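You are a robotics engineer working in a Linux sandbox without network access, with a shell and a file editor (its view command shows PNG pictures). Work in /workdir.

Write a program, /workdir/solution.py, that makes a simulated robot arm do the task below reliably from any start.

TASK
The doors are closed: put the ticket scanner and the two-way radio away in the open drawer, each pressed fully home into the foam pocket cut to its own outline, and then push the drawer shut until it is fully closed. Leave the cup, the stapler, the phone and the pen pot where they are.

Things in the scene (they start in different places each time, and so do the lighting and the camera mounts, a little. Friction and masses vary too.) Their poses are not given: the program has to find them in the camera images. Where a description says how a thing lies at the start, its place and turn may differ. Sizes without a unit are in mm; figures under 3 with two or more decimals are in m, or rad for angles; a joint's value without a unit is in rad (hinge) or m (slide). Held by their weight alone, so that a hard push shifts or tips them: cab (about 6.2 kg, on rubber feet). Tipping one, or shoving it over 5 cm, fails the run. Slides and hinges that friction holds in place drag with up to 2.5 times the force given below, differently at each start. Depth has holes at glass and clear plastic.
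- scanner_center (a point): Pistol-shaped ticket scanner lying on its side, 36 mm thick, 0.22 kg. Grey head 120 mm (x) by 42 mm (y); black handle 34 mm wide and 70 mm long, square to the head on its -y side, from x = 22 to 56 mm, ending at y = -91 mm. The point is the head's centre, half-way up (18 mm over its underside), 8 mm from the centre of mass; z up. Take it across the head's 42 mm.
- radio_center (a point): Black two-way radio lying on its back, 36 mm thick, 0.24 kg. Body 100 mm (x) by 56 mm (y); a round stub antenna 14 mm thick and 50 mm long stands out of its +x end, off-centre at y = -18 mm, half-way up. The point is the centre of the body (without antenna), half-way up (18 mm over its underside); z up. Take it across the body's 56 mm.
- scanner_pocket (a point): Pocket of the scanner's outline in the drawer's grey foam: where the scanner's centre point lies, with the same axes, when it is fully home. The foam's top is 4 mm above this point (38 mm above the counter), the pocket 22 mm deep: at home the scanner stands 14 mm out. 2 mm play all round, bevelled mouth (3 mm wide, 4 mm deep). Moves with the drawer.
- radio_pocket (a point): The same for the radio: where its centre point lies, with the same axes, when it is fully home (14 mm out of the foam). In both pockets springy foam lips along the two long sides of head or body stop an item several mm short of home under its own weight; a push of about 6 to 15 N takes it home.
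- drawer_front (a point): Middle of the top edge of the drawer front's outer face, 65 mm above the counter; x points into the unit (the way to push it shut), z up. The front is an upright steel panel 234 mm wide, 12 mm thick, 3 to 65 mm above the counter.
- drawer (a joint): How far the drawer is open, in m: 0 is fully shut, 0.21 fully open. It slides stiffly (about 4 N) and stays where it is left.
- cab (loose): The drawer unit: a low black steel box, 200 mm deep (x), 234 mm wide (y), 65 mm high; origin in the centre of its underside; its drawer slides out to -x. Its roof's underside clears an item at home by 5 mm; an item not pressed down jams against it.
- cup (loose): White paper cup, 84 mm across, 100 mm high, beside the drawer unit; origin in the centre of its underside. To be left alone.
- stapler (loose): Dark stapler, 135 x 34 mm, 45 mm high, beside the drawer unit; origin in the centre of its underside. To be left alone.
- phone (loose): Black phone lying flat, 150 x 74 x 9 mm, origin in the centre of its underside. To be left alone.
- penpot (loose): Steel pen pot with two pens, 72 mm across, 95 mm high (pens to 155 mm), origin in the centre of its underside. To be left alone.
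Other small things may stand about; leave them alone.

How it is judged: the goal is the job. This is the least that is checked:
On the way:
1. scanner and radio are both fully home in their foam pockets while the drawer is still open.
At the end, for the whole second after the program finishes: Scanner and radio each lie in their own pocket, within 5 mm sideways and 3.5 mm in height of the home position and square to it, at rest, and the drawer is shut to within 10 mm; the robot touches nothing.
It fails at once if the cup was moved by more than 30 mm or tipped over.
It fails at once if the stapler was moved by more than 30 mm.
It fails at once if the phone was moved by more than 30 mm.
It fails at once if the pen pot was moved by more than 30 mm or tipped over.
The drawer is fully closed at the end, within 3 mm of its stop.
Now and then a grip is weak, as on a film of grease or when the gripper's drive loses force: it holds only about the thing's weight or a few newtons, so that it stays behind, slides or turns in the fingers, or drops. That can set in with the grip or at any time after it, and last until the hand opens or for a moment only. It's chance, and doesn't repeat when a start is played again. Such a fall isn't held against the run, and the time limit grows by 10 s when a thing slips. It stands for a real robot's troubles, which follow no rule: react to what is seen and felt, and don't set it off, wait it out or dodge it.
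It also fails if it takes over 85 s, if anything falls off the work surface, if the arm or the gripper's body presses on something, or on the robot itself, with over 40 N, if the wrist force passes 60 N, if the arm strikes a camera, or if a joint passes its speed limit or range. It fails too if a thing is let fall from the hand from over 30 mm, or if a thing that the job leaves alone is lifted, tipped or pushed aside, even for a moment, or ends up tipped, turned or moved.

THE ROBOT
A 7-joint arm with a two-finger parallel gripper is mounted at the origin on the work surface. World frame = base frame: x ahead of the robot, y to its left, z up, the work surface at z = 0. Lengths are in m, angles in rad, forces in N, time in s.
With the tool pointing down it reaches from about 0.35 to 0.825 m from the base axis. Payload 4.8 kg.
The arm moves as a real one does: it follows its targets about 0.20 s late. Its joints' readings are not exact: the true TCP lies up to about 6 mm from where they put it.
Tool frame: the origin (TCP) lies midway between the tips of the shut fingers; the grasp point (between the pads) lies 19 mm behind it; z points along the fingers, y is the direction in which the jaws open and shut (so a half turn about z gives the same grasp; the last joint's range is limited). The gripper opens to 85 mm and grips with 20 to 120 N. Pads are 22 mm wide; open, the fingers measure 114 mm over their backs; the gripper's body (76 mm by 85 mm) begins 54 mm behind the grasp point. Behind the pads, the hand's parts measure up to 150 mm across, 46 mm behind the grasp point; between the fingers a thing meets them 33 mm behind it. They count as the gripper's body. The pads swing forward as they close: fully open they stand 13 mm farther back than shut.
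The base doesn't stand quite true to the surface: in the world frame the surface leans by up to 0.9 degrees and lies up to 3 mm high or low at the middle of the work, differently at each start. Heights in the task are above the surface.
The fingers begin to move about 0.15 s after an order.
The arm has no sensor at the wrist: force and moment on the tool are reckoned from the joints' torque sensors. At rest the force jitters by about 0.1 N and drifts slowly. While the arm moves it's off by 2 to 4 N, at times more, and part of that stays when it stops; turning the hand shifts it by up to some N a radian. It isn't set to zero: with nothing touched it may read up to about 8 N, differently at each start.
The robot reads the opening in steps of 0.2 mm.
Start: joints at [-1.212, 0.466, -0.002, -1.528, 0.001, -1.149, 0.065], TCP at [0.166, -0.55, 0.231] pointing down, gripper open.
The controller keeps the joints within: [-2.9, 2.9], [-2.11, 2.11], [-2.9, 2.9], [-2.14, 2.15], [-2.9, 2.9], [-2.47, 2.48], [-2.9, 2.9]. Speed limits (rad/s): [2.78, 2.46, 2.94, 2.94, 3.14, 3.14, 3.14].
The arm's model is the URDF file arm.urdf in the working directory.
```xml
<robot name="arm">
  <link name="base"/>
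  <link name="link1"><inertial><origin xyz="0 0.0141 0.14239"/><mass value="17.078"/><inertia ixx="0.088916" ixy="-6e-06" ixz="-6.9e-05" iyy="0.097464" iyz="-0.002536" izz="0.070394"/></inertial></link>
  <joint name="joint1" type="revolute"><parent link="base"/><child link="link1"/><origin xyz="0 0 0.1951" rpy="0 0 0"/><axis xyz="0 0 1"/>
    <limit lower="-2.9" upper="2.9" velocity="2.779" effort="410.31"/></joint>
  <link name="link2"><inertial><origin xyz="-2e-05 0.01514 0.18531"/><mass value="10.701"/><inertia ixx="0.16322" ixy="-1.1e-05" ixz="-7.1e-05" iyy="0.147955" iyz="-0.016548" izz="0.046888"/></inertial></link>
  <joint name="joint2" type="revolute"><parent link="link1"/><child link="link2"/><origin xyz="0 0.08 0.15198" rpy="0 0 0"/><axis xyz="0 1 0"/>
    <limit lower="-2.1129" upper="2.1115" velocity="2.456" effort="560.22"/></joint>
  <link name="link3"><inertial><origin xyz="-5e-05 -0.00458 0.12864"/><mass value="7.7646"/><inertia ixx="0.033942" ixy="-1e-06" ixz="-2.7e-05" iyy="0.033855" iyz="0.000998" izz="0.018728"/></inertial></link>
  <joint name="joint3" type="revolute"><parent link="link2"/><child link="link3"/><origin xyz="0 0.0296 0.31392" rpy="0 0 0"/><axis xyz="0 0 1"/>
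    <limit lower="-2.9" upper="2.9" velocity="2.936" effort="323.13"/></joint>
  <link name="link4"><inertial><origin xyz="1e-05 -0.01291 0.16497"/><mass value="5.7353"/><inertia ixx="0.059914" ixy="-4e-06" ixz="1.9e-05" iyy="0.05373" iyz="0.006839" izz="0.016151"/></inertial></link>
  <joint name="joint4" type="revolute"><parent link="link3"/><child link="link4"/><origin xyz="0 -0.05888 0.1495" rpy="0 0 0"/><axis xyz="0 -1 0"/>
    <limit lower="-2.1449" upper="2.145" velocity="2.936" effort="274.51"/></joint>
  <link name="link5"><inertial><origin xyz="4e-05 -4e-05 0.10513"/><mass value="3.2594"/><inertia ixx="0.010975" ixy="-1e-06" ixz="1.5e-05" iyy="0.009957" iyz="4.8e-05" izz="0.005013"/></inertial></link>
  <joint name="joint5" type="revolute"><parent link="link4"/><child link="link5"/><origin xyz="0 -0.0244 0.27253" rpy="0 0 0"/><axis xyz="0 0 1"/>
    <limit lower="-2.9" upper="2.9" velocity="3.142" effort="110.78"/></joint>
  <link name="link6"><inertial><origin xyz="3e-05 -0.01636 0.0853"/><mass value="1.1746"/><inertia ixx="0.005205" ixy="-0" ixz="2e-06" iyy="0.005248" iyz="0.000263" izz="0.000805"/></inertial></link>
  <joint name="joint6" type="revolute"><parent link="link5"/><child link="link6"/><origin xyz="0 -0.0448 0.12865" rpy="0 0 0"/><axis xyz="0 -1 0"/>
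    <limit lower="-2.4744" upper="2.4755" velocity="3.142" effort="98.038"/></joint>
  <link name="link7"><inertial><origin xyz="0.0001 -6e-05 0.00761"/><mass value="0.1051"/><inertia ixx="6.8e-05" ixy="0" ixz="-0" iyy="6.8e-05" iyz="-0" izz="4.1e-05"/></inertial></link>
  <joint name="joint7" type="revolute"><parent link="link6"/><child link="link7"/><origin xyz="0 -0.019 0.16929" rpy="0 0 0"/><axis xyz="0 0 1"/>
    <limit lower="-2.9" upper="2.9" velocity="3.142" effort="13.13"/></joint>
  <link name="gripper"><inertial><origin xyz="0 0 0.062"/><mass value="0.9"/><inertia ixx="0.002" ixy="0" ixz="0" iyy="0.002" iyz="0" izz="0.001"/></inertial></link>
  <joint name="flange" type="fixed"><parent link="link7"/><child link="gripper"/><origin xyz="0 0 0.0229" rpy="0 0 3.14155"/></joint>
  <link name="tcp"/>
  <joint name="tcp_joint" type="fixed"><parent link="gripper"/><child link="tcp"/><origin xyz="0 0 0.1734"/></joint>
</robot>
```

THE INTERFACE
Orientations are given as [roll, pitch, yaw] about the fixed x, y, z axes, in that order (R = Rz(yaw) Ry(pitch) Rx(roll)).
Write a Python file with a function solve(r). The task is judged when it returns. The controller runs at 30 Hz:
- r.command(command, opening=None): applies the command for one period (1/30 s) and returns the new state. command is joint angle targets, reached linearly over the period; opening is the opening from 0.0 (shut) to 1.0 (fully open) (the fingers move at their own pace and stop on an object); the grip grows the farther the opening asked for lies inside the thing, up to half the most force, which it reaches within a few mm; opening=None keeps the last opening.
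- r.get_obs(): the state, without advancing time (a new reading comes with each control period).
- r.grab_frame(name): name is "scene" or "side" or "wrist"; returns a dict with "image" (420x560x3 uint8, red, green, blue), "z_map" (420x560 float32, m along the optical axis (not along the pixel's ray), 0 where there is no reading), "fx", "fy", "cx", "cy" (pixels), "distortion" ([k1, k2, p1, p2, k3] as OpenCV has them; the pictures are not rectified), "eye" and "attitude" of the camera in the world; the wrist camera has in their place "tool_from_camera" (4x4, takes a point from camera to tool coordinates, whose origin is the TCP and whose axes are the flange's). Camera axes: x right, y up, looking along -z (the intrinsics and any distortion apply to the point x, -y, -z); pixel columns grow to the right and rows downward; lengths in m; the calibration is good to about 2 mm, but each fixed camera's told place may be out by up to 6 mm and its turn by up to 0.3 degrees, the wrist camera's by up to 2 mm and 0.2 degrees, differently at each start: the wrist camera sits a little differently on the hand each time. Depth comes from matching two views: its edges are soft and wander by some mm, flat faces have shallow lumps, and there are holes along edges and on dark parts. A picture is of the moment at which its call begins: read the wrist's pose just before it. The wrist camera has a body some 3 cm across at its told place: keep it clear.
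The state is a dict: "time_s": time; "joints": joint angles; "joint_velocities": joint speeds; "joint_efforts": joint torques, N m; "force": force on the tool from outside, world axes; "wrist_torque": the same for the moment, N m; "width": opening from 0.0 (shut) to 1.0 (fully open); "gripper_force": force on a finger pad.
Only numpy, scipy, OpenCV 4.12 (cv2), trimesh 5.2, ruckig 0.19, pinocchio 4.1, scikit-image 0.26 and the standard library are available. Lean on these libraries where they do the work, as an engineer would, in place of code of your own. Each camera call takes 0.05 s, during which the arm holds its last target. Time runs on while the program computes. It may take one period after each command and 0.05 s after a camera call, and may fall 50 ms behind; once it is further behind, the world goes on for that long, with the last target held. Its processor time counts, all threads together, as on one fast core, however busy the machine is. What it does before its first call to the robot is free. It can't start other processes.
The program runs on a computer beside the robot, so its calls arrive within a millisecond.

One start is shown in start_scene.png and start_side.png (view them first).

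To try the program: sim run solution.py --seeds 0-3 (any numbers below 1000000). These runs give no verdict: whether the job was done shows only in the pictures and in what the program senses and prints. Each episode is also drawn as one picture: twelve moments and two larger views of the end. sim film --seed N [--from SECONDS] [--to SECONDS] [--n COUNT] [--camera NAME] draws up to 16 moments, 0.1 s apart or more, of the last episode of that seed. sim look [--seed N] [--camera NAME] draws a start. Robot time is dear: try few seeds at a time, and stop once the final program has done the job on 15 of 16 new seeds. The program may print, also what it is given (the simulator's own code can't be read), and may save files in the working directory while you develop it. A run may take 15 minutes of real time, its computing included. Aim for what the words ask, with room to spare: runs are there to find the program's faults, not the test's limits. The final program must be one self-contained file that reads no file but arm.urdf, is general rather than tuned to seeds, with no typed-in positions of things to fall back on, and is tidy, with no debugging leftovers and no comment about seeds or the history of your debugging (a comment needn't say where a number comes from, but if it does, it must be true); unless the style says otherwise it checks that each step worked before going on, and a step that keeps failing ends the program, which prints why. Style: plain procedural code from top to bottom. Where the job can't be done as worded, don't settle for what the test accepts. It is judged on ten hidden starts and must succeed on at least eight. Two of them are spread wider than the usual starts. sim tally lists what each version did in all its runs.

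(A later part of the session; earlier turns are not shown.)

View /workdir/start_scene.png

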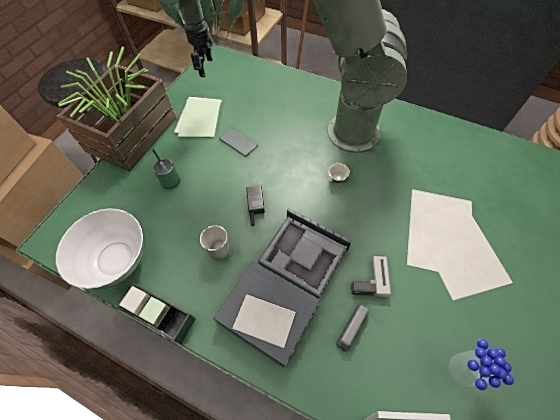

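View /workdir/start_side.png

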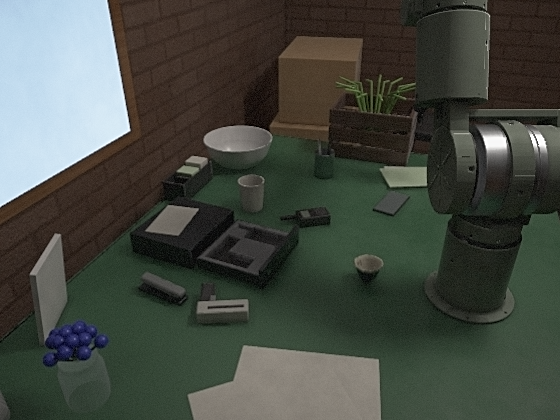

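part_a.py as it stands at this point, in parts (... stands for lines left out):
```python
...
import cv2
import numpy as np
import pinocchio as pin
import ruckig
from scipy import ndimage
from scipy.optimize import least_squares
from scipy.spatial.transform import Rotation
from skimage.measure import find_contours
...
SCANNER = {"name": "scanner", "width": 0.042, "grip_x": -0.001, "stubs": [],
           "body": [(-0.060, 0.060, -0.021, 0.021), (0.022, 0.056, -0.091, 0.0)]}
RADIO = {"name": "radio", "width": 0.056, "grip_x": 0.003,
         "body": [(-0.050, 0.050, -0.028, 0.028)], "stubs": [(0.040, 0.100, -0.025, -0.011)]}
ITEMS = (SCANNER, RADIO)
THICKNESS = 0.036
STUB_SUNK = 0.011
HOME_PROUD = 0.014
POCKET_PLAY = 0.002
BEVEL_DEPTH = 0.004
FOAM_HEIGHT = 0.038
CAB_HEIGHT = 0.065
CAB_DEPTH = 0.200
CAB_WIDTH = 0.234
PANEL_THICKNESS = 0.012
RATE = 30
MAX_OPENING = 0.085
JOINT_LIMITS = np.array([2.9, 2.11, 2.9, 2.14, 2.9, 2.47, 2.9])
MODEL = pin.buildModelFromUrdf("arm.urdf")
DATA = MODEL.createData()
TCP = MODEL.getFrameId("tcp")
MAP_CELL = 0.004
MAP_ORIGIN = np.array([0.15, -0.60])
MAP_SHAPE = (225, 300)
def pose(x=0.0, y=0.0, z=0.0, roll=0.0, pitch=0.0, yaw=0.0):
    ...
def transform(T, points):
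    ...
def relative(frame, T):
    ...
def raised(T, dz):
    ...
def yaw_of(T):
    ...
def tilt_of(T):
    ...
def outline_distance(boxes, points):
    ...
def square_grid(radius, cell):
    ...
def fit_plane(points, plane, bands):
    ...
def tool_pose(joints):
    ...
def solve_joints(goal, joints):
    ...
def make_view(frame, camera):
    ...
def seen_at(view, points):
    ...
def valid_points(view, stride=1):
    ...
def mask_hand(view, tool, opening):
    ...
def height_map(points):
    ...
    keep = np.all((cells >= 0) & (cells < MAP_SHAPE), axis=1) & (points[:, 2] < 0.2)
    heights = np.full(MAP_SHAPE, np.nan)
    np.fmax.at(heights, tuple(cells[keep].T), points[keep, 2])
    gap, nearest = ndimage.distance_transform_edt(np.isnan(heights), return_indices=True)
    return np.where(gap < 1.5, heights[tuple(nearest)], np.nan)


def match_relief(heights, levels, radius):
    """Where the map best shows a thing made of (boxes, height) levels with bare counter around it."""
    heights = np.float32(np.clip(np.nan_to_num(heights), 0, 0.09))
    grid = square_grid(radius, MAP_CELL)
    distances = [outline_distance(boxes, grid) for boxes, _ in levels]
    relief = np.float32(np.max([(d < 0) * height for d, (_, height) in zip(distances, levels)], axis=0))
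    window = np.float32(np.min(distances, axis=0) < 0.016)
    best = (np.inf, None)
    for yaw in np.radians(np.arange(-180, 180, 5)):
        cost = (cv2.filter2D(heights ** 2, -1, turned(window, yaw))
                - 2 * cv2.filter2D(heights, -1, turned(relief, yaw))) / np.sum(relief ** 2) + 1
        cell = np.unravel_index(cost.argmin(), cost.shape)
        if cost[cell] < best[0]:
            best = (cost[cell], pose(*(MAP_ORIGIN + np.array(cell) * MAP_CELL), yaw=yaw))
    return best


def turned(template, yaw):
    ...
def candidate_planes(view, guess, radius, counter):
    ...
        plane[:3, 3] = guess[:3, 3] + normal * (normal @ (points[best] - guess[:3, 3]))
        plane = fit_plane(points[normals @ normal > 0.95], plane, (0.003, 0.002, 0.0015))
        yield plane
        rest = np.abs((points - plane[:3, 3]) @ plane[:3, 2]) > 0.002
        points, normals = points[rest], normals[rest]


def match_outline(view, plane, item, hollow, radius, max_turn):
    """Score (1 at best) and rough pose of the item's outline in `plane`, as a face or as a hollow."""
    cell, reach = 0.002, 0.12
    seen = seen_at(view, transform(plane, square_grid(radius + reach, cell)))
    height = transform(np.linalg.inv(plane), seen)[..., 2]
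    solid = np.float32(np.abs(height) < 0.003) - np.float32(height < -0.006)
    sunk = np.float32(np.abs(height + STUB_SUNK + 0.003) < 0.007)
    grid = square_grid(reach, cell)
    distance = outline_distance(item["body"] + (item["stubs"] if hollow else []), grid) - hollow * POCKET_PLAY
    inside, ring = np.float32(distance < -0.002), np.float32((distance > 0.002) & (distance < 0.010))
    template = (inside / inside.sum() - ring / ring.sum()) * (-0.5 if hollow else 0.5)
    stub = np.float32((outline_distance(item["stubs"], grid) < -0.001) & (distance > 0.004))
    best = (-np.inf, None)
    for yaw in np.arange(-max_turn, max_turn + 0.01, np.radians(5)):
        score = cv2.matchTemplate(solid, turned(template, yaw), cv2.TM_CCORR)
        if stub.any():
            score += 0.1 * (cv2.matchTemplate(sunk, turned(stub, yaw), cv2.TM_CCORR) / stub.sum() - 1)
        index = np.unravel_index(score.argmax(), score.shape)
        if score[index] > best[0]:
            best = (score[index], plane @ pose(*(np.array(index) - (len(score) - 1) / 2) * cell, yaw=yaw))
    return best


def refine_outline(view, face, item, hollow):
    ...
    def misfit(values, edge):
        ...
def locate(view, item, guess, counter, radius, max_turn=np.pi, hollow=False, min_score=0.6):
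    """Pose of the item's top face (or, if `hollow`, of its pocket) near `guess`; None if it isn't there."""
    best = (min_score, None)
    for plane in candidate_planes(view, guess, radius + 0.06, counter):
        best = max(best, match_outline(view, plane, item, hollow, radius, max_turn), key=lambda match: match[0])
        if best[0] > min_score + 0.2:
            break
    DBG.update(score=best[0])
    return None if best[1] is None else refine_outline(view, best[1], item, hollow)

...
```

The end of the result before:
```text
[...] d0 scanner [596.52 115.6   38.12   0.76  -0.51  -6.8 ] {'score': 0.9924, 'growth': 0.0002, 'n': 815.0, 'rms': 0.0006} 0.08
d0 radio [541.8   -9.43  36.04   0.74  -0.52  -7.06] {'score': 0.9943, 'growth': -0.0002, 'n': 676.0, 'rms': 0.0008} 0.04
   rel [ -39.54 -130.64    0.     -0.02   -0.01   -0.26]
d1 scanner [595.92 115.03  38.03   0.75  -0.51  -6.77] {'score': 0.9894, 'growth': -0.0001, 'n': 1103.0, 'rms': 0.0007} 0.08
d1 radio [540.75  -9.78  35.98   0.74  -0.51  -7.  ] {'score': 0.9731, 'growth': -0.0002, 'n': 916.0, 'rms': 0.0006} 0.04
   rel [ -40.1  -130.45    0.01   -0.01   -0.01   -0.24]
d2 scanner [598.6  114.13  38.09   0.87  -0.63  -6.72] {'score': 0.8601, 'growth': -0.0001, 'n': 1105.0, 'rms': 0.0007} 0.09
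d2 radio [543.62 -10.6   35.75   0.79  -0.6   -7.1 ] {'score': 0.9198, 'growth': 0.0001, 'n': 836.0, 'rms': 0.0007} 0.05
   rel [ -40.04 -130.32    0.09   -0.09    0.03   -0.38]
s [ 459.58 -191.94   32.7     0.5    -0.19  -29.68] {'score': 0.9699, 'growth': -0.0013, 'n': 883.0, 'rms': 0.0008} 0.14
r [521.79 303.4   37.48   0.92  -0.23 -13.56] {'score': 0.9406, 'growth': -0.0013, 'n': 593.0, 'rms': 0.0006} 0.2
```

```bash
cd /workdir; grep -v DBG part_a.py > solution.py; cat >> solution.py <<'E'

def look(arm):
    settle(arm)
    state = arm["robot"].get_obs()
    tool = tool_pose(state["joints"])
    frame = arm["robot"].grab_frame("wrist")
    view = make_view(frame, tool @ frame["tool_from_camera"])
    mask_hand(view, tool, state["width"] * MAX_OPENING)
    view["tool"] = tool
    return view


def look_down_at(arm, target, height):
    """Look at `target` with the tool turned as it is and the given height above the counter."""
    travel(arm, pose(target[0, 3], target[1, 3], height, yaw=yaw_of(target)) @ pose(-0.015) @ DOWN, MAX_OPENING)
    return look(arm)


def survey(robot):
    """The counter's plane, the rough poses of the drawer and of the items, and the other things' points."""
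    frame = robot.grab_frame("scene")
    points = valid_points(make_view(frame, pose(*frame["eye"], *frame["attitude"])))
    points = points[(points[:, 0] > 0.15) & (points[:, 0] < 0.95) & (np.abs(points[:, 1]) < 0.6)]
    counter = fit_plane(points, np.eye(4), (0.025, 0.01, 0.006, 0.004, 0.004))
    points = transform(np.linalg.inv(counter), points)
    side = CAB_WIDTH / 2
    unit = [([(0.1, 0.1 + CAB_DEPTH, -side, side), (-0.1 - PANEL_THICKNESS, -0.1, -side, side)], CAB_HEIGHT),
            ([(-0.1, 0.1, 0.007 - side, side - 0.007)], FOAM_HEIGHT - 0.005)]
    cost, drawer = match_relief(height_map(points), unit, 0.35)
    if cost > 0.4:
        raise RuntimeError("no drawer unit with an open drawer in sight")
    scene = {"counter": counter, "drawer": counter @ raised(drawer, FOAM_HEIGHT), "spots": {}, "pockets": {}}
    free = outline_distance(unit[0][0] + unit[1][0], transform(np.linalg.inv(drawer), points)) > 0.015
    for item in ITEMS:
        levels = [(item["body"], THICKNESS), (item["stubs"], THICKNESS - STUB_SUNK)]
        cost, spot = match_relief(height_map(points[free]), levels, 0.13)
        if cost > 0.5:
            raise RuntimeError(f"no {item['name']} in sight")
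        scene["spots"][item["name"]] = counter @ raised(spot, THICKNESS)
        free &= outline_distance(item["body"] + item["stubs"], transform(np.linalg.inv(spot), points)) > 0.02
    scene["others"] = transform(counter, points[free & (points[:, 2] > 0.05) & (points[:, 2] < 0.2)])
    return scene


# ---------------------------------------------------------------- moving

def step(arm, goal):
    joints = solve_joints(goal, arm["joints"])
    if joints is None or np.abs(joints - arm["joints"]).max() > MAX_JOINT_SPEED / RATE:
        raise RuntimeError(f"the arm can't reach {np.round(goal[:3, 3], 3)}")
    arm["joints"], arm["goal"] = joints, goal
    arm["state"] = arm["robot"].command(joints, arm["opening"] / MAX_OPENING)


def actual_pose(arm):
    return tool_pose(arm["state"]["joints"])


def jaw_gap(arm):
    return arm["state"]["width"] * MAX_OPENING


def settle(arm):
    for _ in range(RATE):
        step(arm, arm["goal"])
        error = relative(arm["goal"], actual_pose(arm))
        if np.linalg.norm(error[:3, 3]) < 0.001 and np.abs(arm["state"]["joint_velocities"]).max() < 0.015:
            return


def set_jaws(arm, opening):
    """Order an opening and wait until the fingers have stopped."""
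    arm["opening"], gaps = opening, []
    for count in range(2 * RATE):
        step(arm, arm["goal"])
        gaps.append(jaw_gap(arm))
        if abs(gaps[-1] - opening) < 0.001 or (count > 9 and np.ptp(gaps[-4:]) < 0.0003):
            return


def move(arm, goal, speed=0.45, stop=None):
    """Move in a straight line; give up, returning False, as soon as stop() holds."""
    start = arm["goal"]
    shift, turn = goal[:3, 3] - start[:3, 3], pin.log3(start[:3, :3].T @ goal[:3, :3])
    length = max(np.linalg.norm(shift), 0.3 * np.linalg.norm(turn), 1e-6)
    request, profile = ruckig.InputParameter(1), ruckig.Trajectory(1)
    request.target_position = [length]
    request.max_velocity, request.max_acceleration, request.max_jerk = [speed], [1.0], [5.0]
    ruckig.Ruckig(1).calculate(request, profile)
    for tick in range(1, int(profile.duration * RATE) + 2):
        share = profile.at_time(min(tick / RATE, profile.duration))[0][0] / length
        step(arm, pin.SE3(start[:3, :3] @ pin.exp3(share * turn), start[:3, 3] + share * shift).homogeneous)
        if stop is not None and stop():
            return False
    return True


def travel(arm, goal, opening):
    """Go with an empty hand to a pose above the things on the counter, rising first if need be."""
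    if arm["goal"][2, 3] < TRAVEL_HEIGHT - 0.001:
        move(arm, raised(arm["goal"], TRAVEL_HEIGHT - arm["goal"][2, 3]))
    arm["opening"] = opening
    move(arm, goal)


def force_gauge(arm, direction):
    """A function that gives the force against `direction`, counted from the present reading at rest."""
    settle(arm)
    zero = arm["state"]["force"].copy()
    return lambda: (zero - arm["state"]["force"]) @ direction


def push(arm, direction, distance, limit, speed, gauge):
    """Advance, ever slower as the force rises, for `distance` or to `limit`; True if the force ended it."""
    start, gone = arm["goal"], 0.0
    while gone < distance:
        if gauge() > limit:
            return True
        gone = min(distance, gone + speed * np.clip(1 - gauge() / limit, 0.15, 1) / RATE)
        step(arm, pose(*(gone * direction)) @ start)
    settle(arm)
    return gauge() > limit


# ---------------------------------------------------------------- handling the items

def tip_setback(opening):
    """How far the fingertips stand behind the TCP."""
    return 0.013 * (opening / MAX_OPENING) ** 2.8


def holds(arm, item):
    return abs(jaw_gap(arm) - item["width"]) < 0.004


def corners(item, face):
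    boxes = item["body"] + item["stubs"]
    return transform(face, np.array([(x, y, z) for box in boxes for x in box[:2] for y in box[2:]
                                     for z in (0, -THICKNESS)]))


def points_in_the_way(points, grasp, opening, width):
    """How many points the hand would meet on its way in to `grasp`."""
    x, y, z = transform(np.linalg.inv(grasp), points).T
    x, y, z = np.abs(x), np.abs(y), z + tip_setback(width)
    fingers = (z < 0.002) & (x < 0.013) & (y > opening / 2 - 0.002) & (y < opening / 2 + 0.016)
    links = (z < -0.035) & (x < 0.023) & (y < opening / 2 + np.clip(-0.6 * z, 0, 0.036))
    body = (z < -0.065) & (x < 0.043) & (y < 0.048)
    return np.count_nonzero(fingers | links | body)


def plan_grasp(scene, view, item, face):
    """The most central, deepest grasp for which the hand has room, with the opening to come in with."""
    points = np.vstack([valid_points(view, 2), scene["others"]])
    local = transform(np.linalg.inv(face), points)
    distance = outline_distance(item["body"], local)
    points = points[((distance > 0.004) | (local[:, 2] > 0.005)) & (distance < 0.15)]
    for shift in (0.0, -0.012, 0.012, -0.024, 0.024, -0.036):
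        for depth in (GRIP_DEPTH, 0.012, 0.008):
            for room in (0.022, 0.012):
                grasp = face @ pose(item["grip_x"] + shift, z=-depth - tip_setback(item["width"])) @ DOWN
                if points_in_the_way(points, grasp, item["width"] + room, item["width"]) < 6:
                    return grasp, item["width"] + room
    raise RuntimeError(f"no room for the fingers beside the {item['name']}")


def measure_held(arm, scene, item, expected):
    """The item's pose in the tool frame; None if it can't be made out."""
    view = look(arm)
    face = locate(view, item, view["tool"] @ expected, scene["counter"], 0.03, 0.1, min_score=0.3)
    return None if face is None or not holds(arm, item) else relative(view["tool"], face)


def well_held(item, held):
    return held is not None and tilt_of(held) < MAX_HELD_TILT and held[2, 3] < -tip_setback(item["width"]) - 0.004


def carry_height(scene, start, end):
    """Height of an item's underside that clears the drawer unit and all things near the line between two poses."""
    line = np.linspace(start[:2, 3], end[:2, 3], 20)
    near = np.linalg.norm(scene["others"][:, None, :2] - line, axis=-1).min(axis=1) < 0.11
    return max([scene["drawer"][2, 3] - FOAM_HEIGHT + CAB_HEIGHT, *scene["others"][near, 2]]) + 0.013


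def at_height(tool, item, held, height):
    """The tool pose, moved up or down until the held item's lowest corner is at `height`."""
    return raised(tool, height - corners(item, tool @ held)[:, 2].min())


def release(arm, opening):
    arm["goal"] = actual_pose(arm)
    arm["joints"] = solve_joints(arm["goal"], arm["joints"])
    set_jaws(arm, opening)
    move(arm, arm["goal"] @ pose(z=-0.035))


def put_back(arm, scene, item, held):
    """Lay a badly held item down where it lay at first, as level as the hand can turn it."""
    spot = scene["spots"][item["name"]]
    if held is None:
        tool = raised(spot @ DOWN, 0.1)
    else:
        tool = spot @ np.linalg.inv(held)
        excess = max(0.0, tilt_of(tool) - MAX_TOOL_TILT)
        tool = tool @ pose(pitch=-excess * np.sign(tool[2, 0]))
        tool = at_height(tool, item, held, spot[2, 3] - THICKNESS + 0.01)
    height = max(TRAVEL_HEIGHT + 0.04, tool[2, 3])
    path = [raised(arm["goal"], height - arm["goal"][2, 3]), raised(tool, height - tool[2, 3]), tool]
    if not all(move(arm, goal, 0.3, lambda: not holds(arm, item)) for goal in path):
        return
    down = -spot[:3, 2]
    push(arm, down, tool[2, 3] - spot[2, 3] + GRIP_DEPTH + 0.005, 8.0, 0.03, force_gauge(arm, down))
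    release(arm, item["width"] + 0.022)


def insert(arm, item, held, pocket):
    """Lower the held item into its pocket until the fingertips are just above the foam; False if it won't enter."""
    tips = transform(np.linalg.inv(held), np.array([(x, 0, -tip_setback(item["width"])) for x in (-0.011, 0.011)]))
    depth = min(THICKNESS + tips[:, 2].min() - 0.003, THICKNESS - HOME_PROUD - 0.004)
    above = pocket @ pose(z=THICKNESS + 0.005) @ np.linalg.inv(held)
    down = -pocket[:3, 2]
    if not move(arm, above, 0.15, lambda: not holds(arm, item)):
        return False
    push(arm, down, 0.005 + depth, 12.0, 0.02, force_gauge(arm, down))
    return (actual_pose(arm) - above)[:3, 3] @ down - 0.005 > BEVEL_DEPTH + 0.002


def transfer(arm, scene, item, view, face):
    """Take the item from `face` to its pocket, or as far as the grip lasts. Returns where to look for it next."""
    name, pocket = item["name"], scene["pockets"][item["name"]]
    grasp, opening = plan_grasp(scene, view, item, face)
    held = relative(grasp, face)
    arm["opening"] = opening
    move(arm, grasp @ pose(z=-0.05))
    move(arm, grasp, 0.12)
    settle(arm)
    set_jaws(arm, 0.0)
    if not holds(arm, item):
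        print(f"The fingers did not close properly on the {name}.")
        release(arm, opening)
        return face

    height = carry_height(scene, face, pocket)
    for above_pocket in (False, True):
        tool = pocket @ np.linalg.inv(held) if above_pocket else grasp
        if not move(arm, at_height(tool, item, held, height), 0.3, lambda: not holds(arm, item)):
            break
        held_before, held = held, measure_held(arm, scene, item, held)
        if not well_held(item, held):
            break
    else:
        if insert(arm, item, held, pocket):
            release(arm, item["width"] + 0.016)
            return pocket

    if holds(arm, item):
        print(f"The {name} has shifted in the hand or won't enter its pocket: laying it down.")
        put_back(arm, scene, item, held)
    else:
        print(f"The {name} slipped out of the hand.")
    return actual_pose(arm) @ DOWN


def find(arm, scene, item, guess):
    """Look for the item near `guess`, then more widely there, at its pocket and where it lay at first."""
    name = item["name"]
    for place, height, radius in ((guess, TRAVEL_HEIGHT, 0.06), (guess, 0.25, 0.15),
                                  (scene["pockets"][name], 0.25, 0.15), (scene["spots"][name], 0.25, 0.15)):
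        place = pose(place[0, 3], place[1, 3], THICKNESS, yaw=yaw_of(place))
        view = look_down_at(arm, place, height)
        face = locate(view, item, place, scene["counter"], radius)
        if face is None:
            continue
        offset = relative(place, face)
        if height > TRAVEL_HEIGHT or np.hypot(*offset[:2, 3]) > 0.03 or abs(yaw_of(offset)) > 0.35:
            view = look_down_at(arm, face, TRAVEL_HEIGHT)
            face = locate(view, item, face, scene["counter"], 0.03, 0.2)
        if face is not None:
            return view, face
    raise RuntimeError(f"the {name} can't be found lying the right way up")


def in_pocket(face, pocket):
    offset = relative(pocket, face)
    return (np.hypot(*offset[:2, 3]) < 0.007 and abs(yaw_of(offset)) < 0.08 and tilt_of(offset) < 0.2
            and offset[2, 3] < THICKNESS - BEVEL_DEPTH)


def excess_height(view, item, face, pocket):
    """How far the item's highest corner stands above its home height, judged against the foam in the same view."""
    points = valid_points(view, 2)
    foam = fit_plane(points[np.linalg.norm(points - pocket[:3, 3], axis=1) < 0.12], pocket, (0.004, 0.002, 0.001))
    return corners(item, relative(foam, face))[:, 2].max() - HOME_PROUD


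def press_home(arm, item, face, pocket, force):
    """Press on the item with the shut fingers, a little toward its higher end."""
    offset = relative(pocket, face)
    point = (offset @ pose(np.clip(0.4 * offset[2, 0], -0.025, 0.025)))[:3, 3]
    down = -pocket[:3, 2]
    arm["opening"] = 0.0
    move(arm, pocket @ pose(*point) @ pose(z=0.02) @ DOWN)
    set_jaws(arm, 0.0)
    move(arm, pocket @ pose(*point) @ pose(z=0.004) @ DOWN, 0.1)
    push(arm, down, point[2] - HOME_PROUD + 0.015, force, 0.012, force_gauge(arm, down))


def locate_pocket(arm, scene, item):
    view = look_down_at(arm, scene["drawer"], TRAVEL_HEIGHT)
    pocket = locate(view, item, scene["drawer"], scene["counter"], 0.1, 0.3, hollow=True)
    if pocket is None:
        raise RuntimeError(f"the {item['name']}'s pocket can't be found")
    scene["pockets"][item["name"]] = pocket


def stow(arm, scene, item):
    """Look where the item is and do what is next, until it is seen fully home."""
    name = item["name"]
    locate_pocket(arm, scene, item)
    pocket, guess, presses = scene["pockets"][name], scene["spots"][name], 0
    for attempt in range(10):
        view, face = find(arm, scene, item, guess)
        if attempt == 0:
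            scene["spots"][name] = face
        if not in_pocket(face, pocket):
            guess = transfer(arm, scene, item, view, face)
        elif presses == 0 or excess_height(view, item, face, pocket) > HOME_TOLERANCE:
            if presses == len(PRESS_FORCES):
                break
            press_home(arm, item, face, pocket, PRESS_FORCES[presses])
            guess, presses = pocket, presses + 1
        else:
            print(f"The {name} is home.")
            return
    raise RuntimeError(f"the {name} won't go home in its pocket")


# ---------------------------------------------------------------- the drawer

def roof_level_stretches(view, frame):
    """The (start, end) stretches along the frame's x axis over which the view shows a surface at the roof's height."""
    x, y = np.meshgrid(np.arange(-0.2, 0.4, 0.0005), np.linspace(-0.025, 0.025, 11), indexing="ij")
    seen = seen_at(view, transform(frame, np.stack([x, y, np.full_like(x, CAB_HEIGHT - FOAM_HEIGHT)], axis=-1)))
    high = np.mean(transform(np.linalg.inv(frame), seen)[..., 2] > CAB_HEIGHT - FOAM_HEIGHT - 0.01, axis=1) > 0.4
    stretches = [(x[run, 0][0], x[run, 0][-1]) for run, in ndimage.find_objects(ndimage.label(high)[0])]
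    return [(start, end) for start, end in stretches if end - start > 0.004]


def shut_drawer(arm, scene):
    view = look_down_at(arm, scene["drawer"] @ pose(0.02), OVERVIEW_HEIGHT)
    for item in ITEMS:
        pocket = scene["pockets"][item["name"]]
        face = locate(view, item, raised(pocket, HOME_PROUD), scene["counter"], 0.02, 0.1)
        if face is None or excess_height(view, item, face, pocket) > 2 * HOME_TOLERANCE:
            raise RuntimeError(f"the {item['name']} is no longer home: leaving the drawer open")

    # The drawer's frame lies in the foam's top, on the middle line, with x the way to push.
    first, second = scene["pockets"].values()
    between = relative(first, second)
    frame = first @ pose(*between[:3, 3] / 2, yaw=yaw_of(between) / 2)
    local = transform(np.linalg.inv(frame), valid_points(view))
    foam = local[(np.abs(local[:, 2]) < 0.003) & np.all(np.abs(local[:, :2]) < [0.04, 0.14], axis=1)]
    frame = frame @ pose(y=np.mean(np.percentile(foam[:, 1], [1, 99])))
    stretches = roof_level_stretches(view, frame)
    if len(stretches) < 2:
        raise RuntimeError("the drawer's front and the unit's roof can't be made out")
    front, roof = stretches[0][1] - PANEL_THICKNESS, stretches[-1][0]

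    def pusher(front_x):
        return frame @ pose(front_x - 0.011) @ DOWN

    ahead, shut = frame[:3, 0], roof - PANEL_THICKNESS
    for force in SHUT_FORCES:
        start = pusher(front - 0.015)
        travel(arm, raised(start, TRAVEL_HEIGHT - start[2, 3]), 0.0)
        set_jaws(arm, 0.0)
        move(arm, start, 0.2)
        gauge = force_gauge(arm, ahead)
        move(arm, pusher(front + 0.003), 0.03, lambda: gauge() > force)
        if move(arm, pusher(max(front + 0.003, shut - 0.008)), 0.08, lambda: gauge() > force):
            push(arm, ahead, 0.02, force, 0.015, gauge)
        move(arm, pose(*(-0.015 * ahead)) @ actual_pose(arm), 0.1)
        view = look_down_at(arm, frame @ pose(shut + 0.125), OVERVIEW_HEIGHT)
        stretches = roof_level_stretches(view, frame)
        if not stretches:
            raise RuntimeError("the drawer unit can't be made out")
        front = stretches[0][0]
        if stretches[-1][1] - front < CAB_DEPTH + PANEL_THICKNESS + SHUT_TOLERANCE:
            print("The drawer is shut.")
            return
    raise RuntimeError("the drawer won't shut fully")


def solve(r):
    state = r.get_obs()
    arm = {"robot": r, "state": state, "joints": state["joints"].copy(), "goal": tool_pose(state["joints"]),
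           "opening": MAX_OPENING}
    try:
        scene = survey(r)
        for item in ITEMS:
            stow(arm, scene, item)
        shut_drawer(arm, scene)
    except RuntimeError as error:
        print(f"Stopped: {error}.")
E
python - <<'E'
s=open('/workdir/solution.py').read()
s=s.replace('''RATE = 30
''','''TRAVEL_HEIGHT = 0.14
OVERVIEW_HEIGHT = 0.23
GRIP_DEPTH = 0.019
MAX_HELD_TILT = 0.3
MAX_TOOL_TILT = 0.7
HOME_TOLERANCE = 0.0015
SHUT_TOLERANCE = 0.002
PRESS_FORCES = (22.0, 27.0, 32.0)
SHUT_FORCES = (20.0, 26.0)

RATE = 30
DOWN = np.diag([1.0, -1.0, -1.0, 1.0])
MAX_JOINT_SPEED = 2.3
''')
open('/workdir/solution.py','w').write(s)
E
cat > dbg.py <<'E'
import pickle,time
exec(open('solution.py').read())
np.set_printoptions(precision=2,suppress=True,linewidth=170)
LOG={'st':[],'fr':[],'ev':[]};R=[None]
def s(T): return None if T is None else np.r_[T[:3,3]*1000,np.degrees(pin.rpy.matrixToRpy(T[:3,:3]))]
def now(): return LOG['st'][-1][0]['time_s'] if LOG['st'] else 0
def wrap(n,fmt):
    f=globals()[n]
    def g(*a,**k):
        t=now();x=f(*a,**k);m=fmt(x,*a,**k);LOG['ev'].append((n,t,now()))
        if m is not None: print('%5.1f %s'%(now(),n),m)
        return x
    globals()[n]=g
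SC=[0]
wrap('match_outline',lambda x,*a,**k:SC.append(round(float(x[0]),2)))
def lf(x,v,it,*a,**k):
    m=f"{it['name']} {'pocket' if k.get('hollow') else ''} {s(x)} {SC[1:]}";del SC[1:];return m
wrap('locate',lf)
wrap('match_relief',lambda x,*a:f'{x[0]:.2f} {s(x[1])}')
wrap('measure_held',lambda x,arm,*a:f"{s(x if x is None else x@DOWN)} w {jaw_gap(arm)*1000:.1f} F {arm['state']['gripper_force']:.0f}")
wrap('push',lambda x,arm,d,dist,lim,sp,g:f"{x} F {g():.1f} at {actual_pose(arm)[:3,3]*1000} lag {(arm['goal']-actual_pose(arm))[:3,3]@d*1000:.1f}")
wrap('excess_height',lambda x,v,it,f,p:f'{x*1000:.2f} off {s(relative(p,f))}')
wrap('in_pocket',lambda x,f,p:f'{x} {s(relative(p,f))}' if np.linalg.norm(relative(p,f)[:3,3])<.06 else None)
wrap('roof_level_stretches',lambda x,*a:np.array(x).ravel()*1000)
wrap('plan_grasp',lambda x,sc,v,it,f:f'{relative(f,x[0])[:3,3]*1000} {x[1]:.3f}')
wrap('carry_height',lambda x,*a:round(x,3))
class W:
    def __init__(s,r): s.r=r
    def get_obs(s): return s.r.get_obs()
    def grab_frame(s,n):
        o=s.r.get_obs();f=s.r.grab_frame(n);LOG['fr'].append((n,o,f));return f
    def command(s,q,op=None):
        op=INJECT(op);o=s.r.command(q,op);LOG['st'].append((o,q.copy(),op));return o
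INJECT=lambda op:op
_solve=solve
def solve(r):
    try:_solve(W(r))
    finally:
        fn='d/run_%d.pkl'%(time.time()*1000%1e9);pickle.dump(LOG,open(fn,'wb'));print(fn)
E
sim run dbg.py --seeds 1
```

```text
seed 1: ran (52.25 s, 3.72 s of it while the program computed)
  peaks (forces smoothed over 0.04 s; joint_speed as a share of its limit): {'wrist_N': 41.76, 'joint_speed': 0.42}
  printed:
      0.0 match_relief 0.11 [530. 104.   0.   0.  -0.  10.]
      0.0 match_relief 0.19 [ 446. -148.    0.    0.   -0.   10.]
      0.0 match_relief 0.17 [398. 352.   0.   0.   0. -10.]
      4.9 locate scanner pocket [536.62 182.72  37.07   0.24   0.3    8.02] [0.99]
      6.8 locate scanner  [ 442.8  -150.6    36.48   -0.15    0.38   13.29] [0.96]
      6.8 plan_grasp [ -1.     0.   -20.81] 0.064
      9.5 carry_height 0.078
     10.9 locate scanner  [ 440.8  -150.5   111.63   -0.17    0.68   13.35] [0.62]
     10.9 measure_held [ -0.38  -0.53 -19.1   -0.01  -0.17   0.01] w 40.5 F 61
     13.2 locate scanner  [537.01 182.18 114.94   0.26   0.23   7.9 ] [0.62]
     13.2 measure_held [ -0.26  -0.65 -19.09   0.01  -0.14   0.07] w 40.5 F 61
     15.8 push False F 5.5 at [536.8  182.35  38.37] lag 0.1
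     18.9 locate scanner  [539.96 184.13  56.9    0.54   6.45   8.18] [0.44, 0.98]
     18.9 in_pocket True [ 3.4   1.01 19.84  0.3   6.15  0.13]
     22.9 push True F 26.9 at [514.77 181.02  49.57] lag 2.0
     24.6 locate scanner  [538.91 184.17  50.74   0.15   0.37   8.09] [0.45, 0.99]
     24.6 in_pocket True [ 2.4   1.17 13.67 -0.09  0.07  0.07]
     24.6 excess_height 0.42 off [ 2.4   1.17 13.67 -0.09  0.07  0.07]
    The scanner is home.
     26.0 locate radio pocket [516.33  48.39  36.71   0.23   0.28   8.14] [0.96]
     27.9 locate radio  [393.64 359.14  36.44   0.49   0.56  -9.7 ] [0.94]
     27.9 plan_grasp [  3.     0.   -23.04] 0.078
     30.7 carry_height 0.078
     32.1 locate radio  [393.57 359.51 112.38   0.34   0.55  -9.93] [0.55]
     32.1 measure_held [ -2.87  -0.79 -21.37  -0.1    0.09   0.18] w 54.3 F 63
     34.3 locate radio  [516.18  49.1  114.82   0.3    0.2    8.42] [0.55]
     34.3 measure_held [ -3.07  -0.73 -21.39  -0.04   0.11  -0.04] w 54.3 F 63
     36.9 push False F 3.4 at [519.45  47.49  35.75] lag 0.1
     39.8 locate radio  [516.9   47.93  58.04  -0.07   0.33   8.32] [0.24, 0.96]
     39.8 in_pocket True [ 0.39 -0.45 21.34 -0.31  0.06  0.18]
     45.3 push True F 22.1 at [516.19  47.91  45.19] lag 1.1
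     47.4 locate radio  [514.94  47.38  51.31   0.37   0.27   8.1 ] [0.26, 0.97]
     47.4 in_pocket True [-1.6  -0.74 14.59  0.13 -0.01 -0.04]
     47.4 excess_height 0.34 off [-1.6  -0.74 14.59  0.13 -0.01 -0.04]
    The radio is home.
     49.2 locate scanner  [540.05 183.69  51.46   0.12   0.37   8.22] [0.97]
     49.2 excess_height 0.50 off [ 3.46  0.54 14.4  -0.12  0.07  0.2 ]
     49.2 locate radio  [516.07  48.48  50.93   0.12   0.34   8.43] [0.17, 0.98]
     49.2 excess_height 0.24 off [-0.32  0.18 14.22 -0.12  0.06  0.3 ]
     49.2 roof_level_stretches [-98.5 -83.5 105.  137. ]
    Stopped: the arm can't reach [0.41 0.1  0.06].
    d/run_217436668.pkl
seed 1 drawn, picture: /workdir/pics/film_5_1.png
1 run
```

```bash
cd /workdir; cat > t3.py <<'E'
exec(open('solution.py').read())
import pickle,glob,sys
np.set_printoptions(precision=2,suppress=True,linewidth=170)
L=pickle.load(open(sorted(glob.glob('d/run*'))[-1],'rb'))
for a,b in [(14.3,16.6),(21,23.6),(44.5,46)]:
  print()
  for o,q,op in L['st'][::2]:
    if a<o['time_s']<b: print('%.2f'%o['time_s'],tool_pose(q)[:3,3]*1000,tool_pose(o['joints'])[:3,3]*1000,o['force'],'%.1f %.0f'%(o['width']*85,o['gripper_force']))
print(L['st'][-1][1])
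JOINT_LIMITS+=1
for z in (0.015,.04,.14,.23):
  for r in (.33,.36,.39,.42,.45,.48):
    print(z,r,solve_joints(pose(r,0,z)@DOWN,L['st'][-1][1]))
E
python t3.py
```

View /workdir/pics/film_5_1.png

```text

14.37 [537.14 182.04  58.98] [537.32 182.41  58.58] [-0.2   3.26 -3.13] 40.5 61
14.43 [537.14 182.04  58.98] [537.65 182.54  59.22] [-0.22  3.08 -3.91] 40.5 61
14.50 [537.14 182.04  58.31] [537.73 182.57  59.52] [-0.38  3.19 -3.93] 40.5 61
14.57 [537.13 182.05  56.98] [537.22 182.37  59.32] [ 0.01  3.3  -3.99] 40.5 61
14.63 [537.12 182.05  55.65] [537.06 182.31  59.11] [ 0.35  3.69 -3.89] 40.5 61
14.70 [537.12 182.06  54.32] [537.44 182.47  59.01] [ 0.61  3.6  -3.56] 40.5 61
14.77 [537.11 182.06  53.06] [538.06 182.71  58.96] [ 0.27  3.2  -3.54] 40.5 61
14.83 [537.1  182.07  51.79] [538.62 182.93  58.73] [ 0.89  3.78 -3.02] 40.5 61
14.90 [537.09 182.07  50.54] [538.81 183.01  57.78] [ 0.22  4.39 -3.14] 40.5 61
14.97 [537.09 182.08  49.35] [538.55 182.89  55.99] [ 0.26  3.12 -2.01] 40.5 61
15.03 [537.08 182.08  48.19] [538.01 182.66  53.65] [ 0.88  2.3  -2.78] 40.5 61
15.10 [537.07 182.08  46.99] [537.39 182.41  51.24] [ 0.26  0.57 -1.6 ] 40.5 61
15.17 [537.07 182.09  45.94] [536.92 182.2   49.1 ] [ 0.41  1.04 -1.9 ] 40.5 61
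15.23 [537.06 182.09  44.79] [536.68 182.1   47.43] [ 0.86  2.02 -3.46] 40.5 61
15.30 [537.05 182.1   43.49] [536.67 182.08  46.23] [ 0.6   2.46 -3.73] 40.5 61
15.37 [537.05 182.1   42.18] [536.83 182.15  45.35] [ 1.36  2.02 -2.65] 40.5 61
15.43 [537.04 182.1   40.95] [537.06 182.23  44.54] [ 1.6   2.14 -2.76] 40.5 61
15.50 [537.03 182.11  39.73] [537.22 182.29  43.6 ] [ 1.93  1.41 -3.07] 40.5 61
15.57 [537.02 182.11  38.48] [537.27 182.32  42.47] [ 1.24  1.92 -3.66] 40.5 61
15.63 [537.02 182.11  38.29] [537.23 182.28  41.17] [ 0.5   1.16 -3.83] 40.5 61
15.70 [537.02 182.11  38.29] [537.07 182.24  39.81] [-0.09  2.82 -2.8 ] 40.5 61
15.77 [537.02 182.11  38.29] [536.87 182.32  38.71] [ 0.57  4.03 -0.74] 40.5 61
15.83 [536.8  182.35  38.37] [536.77 182.33  38.15] [0.42 2.9  1.58] 40.5 61
15.90 [536.8  182.35  38.37] [536.77 182.34  38.05] [-0.35  2.77  1.76] 40.5 61
15.97 [536.8  182.35  38.37] [536.71 182.32  38.01] [-1.49  2.66 -2.6 ] 42.0 4
16.03 [536.8  182.35  38.37] [536.74 182.33  38.03] [-1.35  2.48 -1.28] 51.2 0
16.10 [536.8  182.35  38.37] [536.75 182.33  38.03] [-0.94  2.41 -1.03] 57.9 0
16.17 [536.8  182.35  38.61] [536.75 182.32  38.03] [-0.96  2.41 -1.21] 58.0 0
16.23 [536.81 182.34  40.34] [536.74 182.32  38.03] [-1.06  2.38 -1.23] 58.0 0
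16.30 [536.83 182.32  44.85] [536.75 182.33  38.04] [-1.08  2.46 -1.26] 58.0 0
16.37 [536.85 182.3   51.65] [536.75 182.33  38.04] [-1.08  2.32 -1.26] 58.0 0
16.43 [536.88 182.27  59.27] [536.09 182.06  38.63] [-0.01  2.58 -1.36] 58.0 0
16.50 [536.91 182.24  66.23] [533.47 181.02  41.42] [ 0.19  3.09 -2.6 ] 58.0 0
16.57 [536.93 182.22  71.05] [531.73 180.34  46.95] [ 0.18  2.46 -2.36] 58.0 0

21.03 [515.4  180.58  63.71] [514.89 180.26  62.6 ] [ 1.49 -0.23  1.58] 0.0 0
21.10 [515.4  180.58  63.71] [514.89 180.26  62.6 ] [ 1.56 -0.34  1.6 ] 0.0 0
21.17 [515.4  180.58  63.71] [514.89 180.26  62.6 ] [ 1.61 -0.3   1.63] 0.0 0
21.23 [515.4  180.58  63.71] [514.88 180.28  62.6 ] [ 1.59 -0.27  1.65] 0.0 0
21.30 [515.4  180.58  63.71] [514.8 180.5  62.6] [1.42 0.51 1.5 ] 0.0 0
21.37 [515.4  180.58  63.71] [514.74 180.66  62.59] [1.28 0.32 1.6 ] 0.0 0
21.43 [515.4  180.58  63.71] [514.72 180.74  62.59] [1.16 0.25 1.65] 0.0 0
21.50 [515.39 180.59  62.91] [514.76 180.76  62.67] [1.08 0.51 1.82] 0.0 0
21.57 [515.39 180.59  62.11] [514.87 180.81  62.92] [1.9  0.45 1.71] 0.0 0
21.63 [515.38 180.59  61.32] [515.25 180.96  63.08] [1.2  0.45 1.43] 0.0 0
21.70 [515.38 180.6   60.52] [515.79 181.19  63.08] [0.51 0.51 1.3 ] 0.0 0
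21.77 [515.37 180.6   59.72] [516.23 181.38  63.08] [1.49 0.9  1.14] 0.0 0
21.83 [515.37 180.6   58.92] [516.6  181.54  63.01] [1.54 1.78 1.48] 0.0 0
21.90 [515.36 180.6   58.12] [516.46 181.47  62.71] [0.88 1.43 1.41] 0.0 0
21.97 [515.36 180.61  57.32] [516.41 181.45  62.41] [0.32 1.27 0.58] 0.0 0
22.03 [515.35 180.61  56.52] [516.49 181.47  61.79] [1.   1.42 0.24] 0.0 0
22.10 [515.35 180.61  55.72] [516.44 181.45  60.64] [1.15 2.06 1.01] 0.0 0
22.17 [515.35 180.61  54.92] [516.13 181.31  59.05] [0.58 2.23 2.32] 0.0 1
22.23 [515.34 180.62  54.14] [515.65 181.1   57.33] [1.18 1.88 2.8 ] 0.0 1
22.30 [515.34 180.62  53.38] [515.3  180.95  55.78] [0.8  2.17 3.9 ] 0.0 1
22.37 [515.33 180.62  52.66] [515.1  180.86  54.56] [0.82 3.12 4.38] 0.0 2
22.43 [515.33 180.62  51.96] [515.07 180.85  53.7 ] [-0.08  3.46  4.52] 0.0 2
22.50 [515.32 180.63  51.27] [515.13 180.88  53.09] [-0.3   3.57  5.59] -0.0 2
22.57 [515.32 180.63  50.6 ] [515.17 180.89  52.57] [-1.04  3.86  4.  ] -0.0 1
22.63 [515.32 180.63  49.89] [515.15 180.94  52.01] [-1.17  3.84  4.02] -0.0 1
22.70 [515.31 180.63  49.18] [515.06 181.14  51.35] [-0.87  3.53  3.78] -0.0 1
22.77 [515.31 180.64  48.46] [514.92 181.09  50.63] [-1.43  3.28  4.26] 0.0 2
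22.83 [515.3  180.64  47.75] [514.8  181.03  49.84] [-3.29  3.27 14.73] 0.0 7
22.90 [515.3  180.64  47.62] [514.72 181.    49.32] [-6.58  5.08 29.37] 0.0 14
22.97 [515.3  180.64  48.43] [514.87 181.05  48.93] [-6.62  4.5  29.78] 0.0 14
23.03 [515.3  180.64  51.45] [514.96 181.07  48.68] [-7.07  4.   29.66] 0.0 14
23.10 [515.3  180.64  58.15] [514.96 181.07  48.67] [-7.18  4.31 30.91] 0.0 15
23.17 [515.3  180.64  68.83] [514.95 181.08  48.68] [-7.05  4.14 28.92] 0.0 14
23.23 [515.3  180.64  82.19] [514.74 180.96  49.77] [10.71  6.25 12.9 ] 0.0 6
23.30 [515.3  180.64  96.72] [510.58 179.29  53.43] [ 1.66  3.21 -0.02] 0.0 0
23.37 [515.3  180.64 110.97] [506.68 177.7   61.11] [ 0.58  1.7  -2.07] 0.0 0
23.43 [515.3  180.64 123.43] [505.79 177.39  73.13] [ 3.01  3.71 -2.5 ] 0.0 0
23.50 [515.3  180.64 132.64] [507.11 178.04  87.98] [ 0.59  4.02 -1.05] 0.0 0
23.57 [515.3  180.64 137.71] [509.15 178.99 103.23] [ 0.93  3.91 -1.18] 0.0 0

44.52 [516.45  47.92  45.44] [515.91  47.87  46.36] [-7.34 -1.32 22.37] 0.0 12
44.59 [516.45  47.92  45.32] [515.93  47.87  46.26] [-7.09 -1.42 22.12] 0.0 12
44.66 [516.45  47.92  45.2 ] [515.95  47.88  46.15] [-7.17 -1.39 21.91] 0.0 12
44.73 [516.45  47.92  45.08] [515.98  47.89  46.05] [-7.33 -1.46 21.71] 0.0 12
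44.79 [516.45  47.92  44.96] [516.01  47.89  45.94] [-7.34 -1.34 21.77] 0.0 12
44.86 [516.45  47.92  44.84] [516.04  47.89  45.83] [-7.4  -1.87 22.02] 0.0 12
44.92 [516.45  47.92  44.72] [516.06  47.89  45.72] [-7.51 -1.85 22.28] 0.0 12
44.99 [516.45  47.92  44.6 ] [516.1   47.91  45.62] [-7.41 -2.02 22.52] 0.0 12
45.06 [516.45  47.92  44.48] [516.13  47.9   45.51] [-7.5  -1.91 22.26] 0.0 12
45.12 [516.45  47.92  44.36] [516.14  47.91  45.4 ] [-7.67 -2.03 22.48] 0.0 12
45.19 [516.44  47.92  44.24] [516.17  47.91  45.3 ] [-7.88 -2.07 22.67] 0.0 12
45.26 [516.44  47.92  44.12] [516.19  47.91  45.19] [-7.94 -2.05 23.06] 0.0 12
45.33 [516.44  47.92  44.36] [516.22  47.92  45.08] [-7.59 -1.89 23.04] 0.0 12
45.39 [516.44  47.92  46.09] [516.22  47.92  44.98] [-7.08 -1.76 22.98] 0.0 12
45.46 [516.44  47.92  50.78] [516.22  47.92  44.97] [-7.08 -1.73 23.38] 0.0 13
45.52 [516.44  47.92  59.61] [516.22  47.92  44.96] [-7.05 -1.76 23.03] 0.0 12
45.59 [516.44  47.92  71.96] [516.16  47.92  45.34] [ 3.94 -0.73 13.26] 0.0 8
45.66 [516.44  47.92  86.35] [514.47  47.71  47.87] [11.37  2.39  5.81] 0.0 4
45.73 [516.44  47.92 101.3 ] [509.83  47.02  53.77] [ 2.29 -0.12 -1.56] 0.0 0
45.79 [516.44  47.92 115.34] [506.08  46.49  63.43] [ 0.66  2.01 -3.53] 0.0 0
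45.86 [516.44  47.92 126.98] [505.82  46.52  76.74] [-0.25  3.05 -1.35] 0.0 0
45.92 [516.44  47.92 134.8 ] [507.62  46.88  92.02] [1.09 4.98 0.83] 0.0 0
45.99 [516.44  47.92 138.65] [509.89  47.32 106.87] [-0.27  2.25 -1.22] 0.0 0
[ 0.32  0.44 -0.   -2.12  0.01 -0.59  0.17]
0.015 0.33 [ 0.12  0.46 -0.   -2.37  0.   -0.31  0.11]
0.015 0.36 [ 0.11  0.49 -0.   -2.29  0.   -0.36  0.1 ]
0.015 0.39 [ 0.1   0.52 -0.   -2.22  0.   -0.41  0.09]
0.015 0.42 [ 0.09  0.55 -0.   -2.14  0.   -0.45  0.09]
0.015 0.45 [ 0.08  0.59 -0.   -2.06  0.   -0.5   0.08]
0.015 0.48 [ 0.08  0.62 -0.   -1.97  0.   -0.55  0.08]
0.04 0.33 [ 0.12  0.39 -0.   -2.36  0.   -0.39  0.11]
0.04 0.36 [ 0.11  0.42 -0.   -2.29  0.   -0.43  0.1 ]
0.04 0.39 [ 0.1   0.46 -0.   -2.21  0.   -0.47  0.09]
0.04 0.42 [ 0.09  0.5  -0.   -2.13  0.   -0.52  0.09]
0.04 0.45 [ 0.08  0.53 -0.   -2.05  0.   -0.56  0.08]
0.04 0.48 [ 0.08  0.57 -0.   -1.97  0.   -0.6   0.08]
0.14 0.33 [ 0.12  0.14 -0.   -2.28  0.   -0.72  0.11]
0.14 0.36 [ 0.11  0.19 -0.   -2.21  0.   -0.74  0.1 ]
0.14 0.39 [ 0.1   0.24 -0.   -2.14  0.   -0.76  0.1 ]
0.14 0.42 [ 0.09  0.3  -0.   -2.06  0.   -0.78  0.09]
0.14 0.45 [ 0.08  0.35 -0.   -1.98  0.   -0.81  0.08]
0.14 0.48 [ 0.08  0.4  -0.   -1.9   0.   -0.84  0.08]
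0.23 0.33 [ 0.12 -0.02 -0.   -2.16 -0.   -1.01  0.11]
0.23 0.36 [ 0.11  0.04 -0.   -2.09  0.   -1.01  0.1 ]
0.23 0.39 [ 0.1   0.1  -0.   -2.02  0.   -1.01  0.1 ]
0.23 0.42 [ 0.09  0.16 -0.   -1.95  0.   -1.02  0.09]
0.23 0.45 [ 0.08  0.22 -0.   -1.88  0.   -1.04  0.08]
0.23 0.48 [ 0.08  0.28 -0.   -1.8   0.   -1.06  0.08]
```

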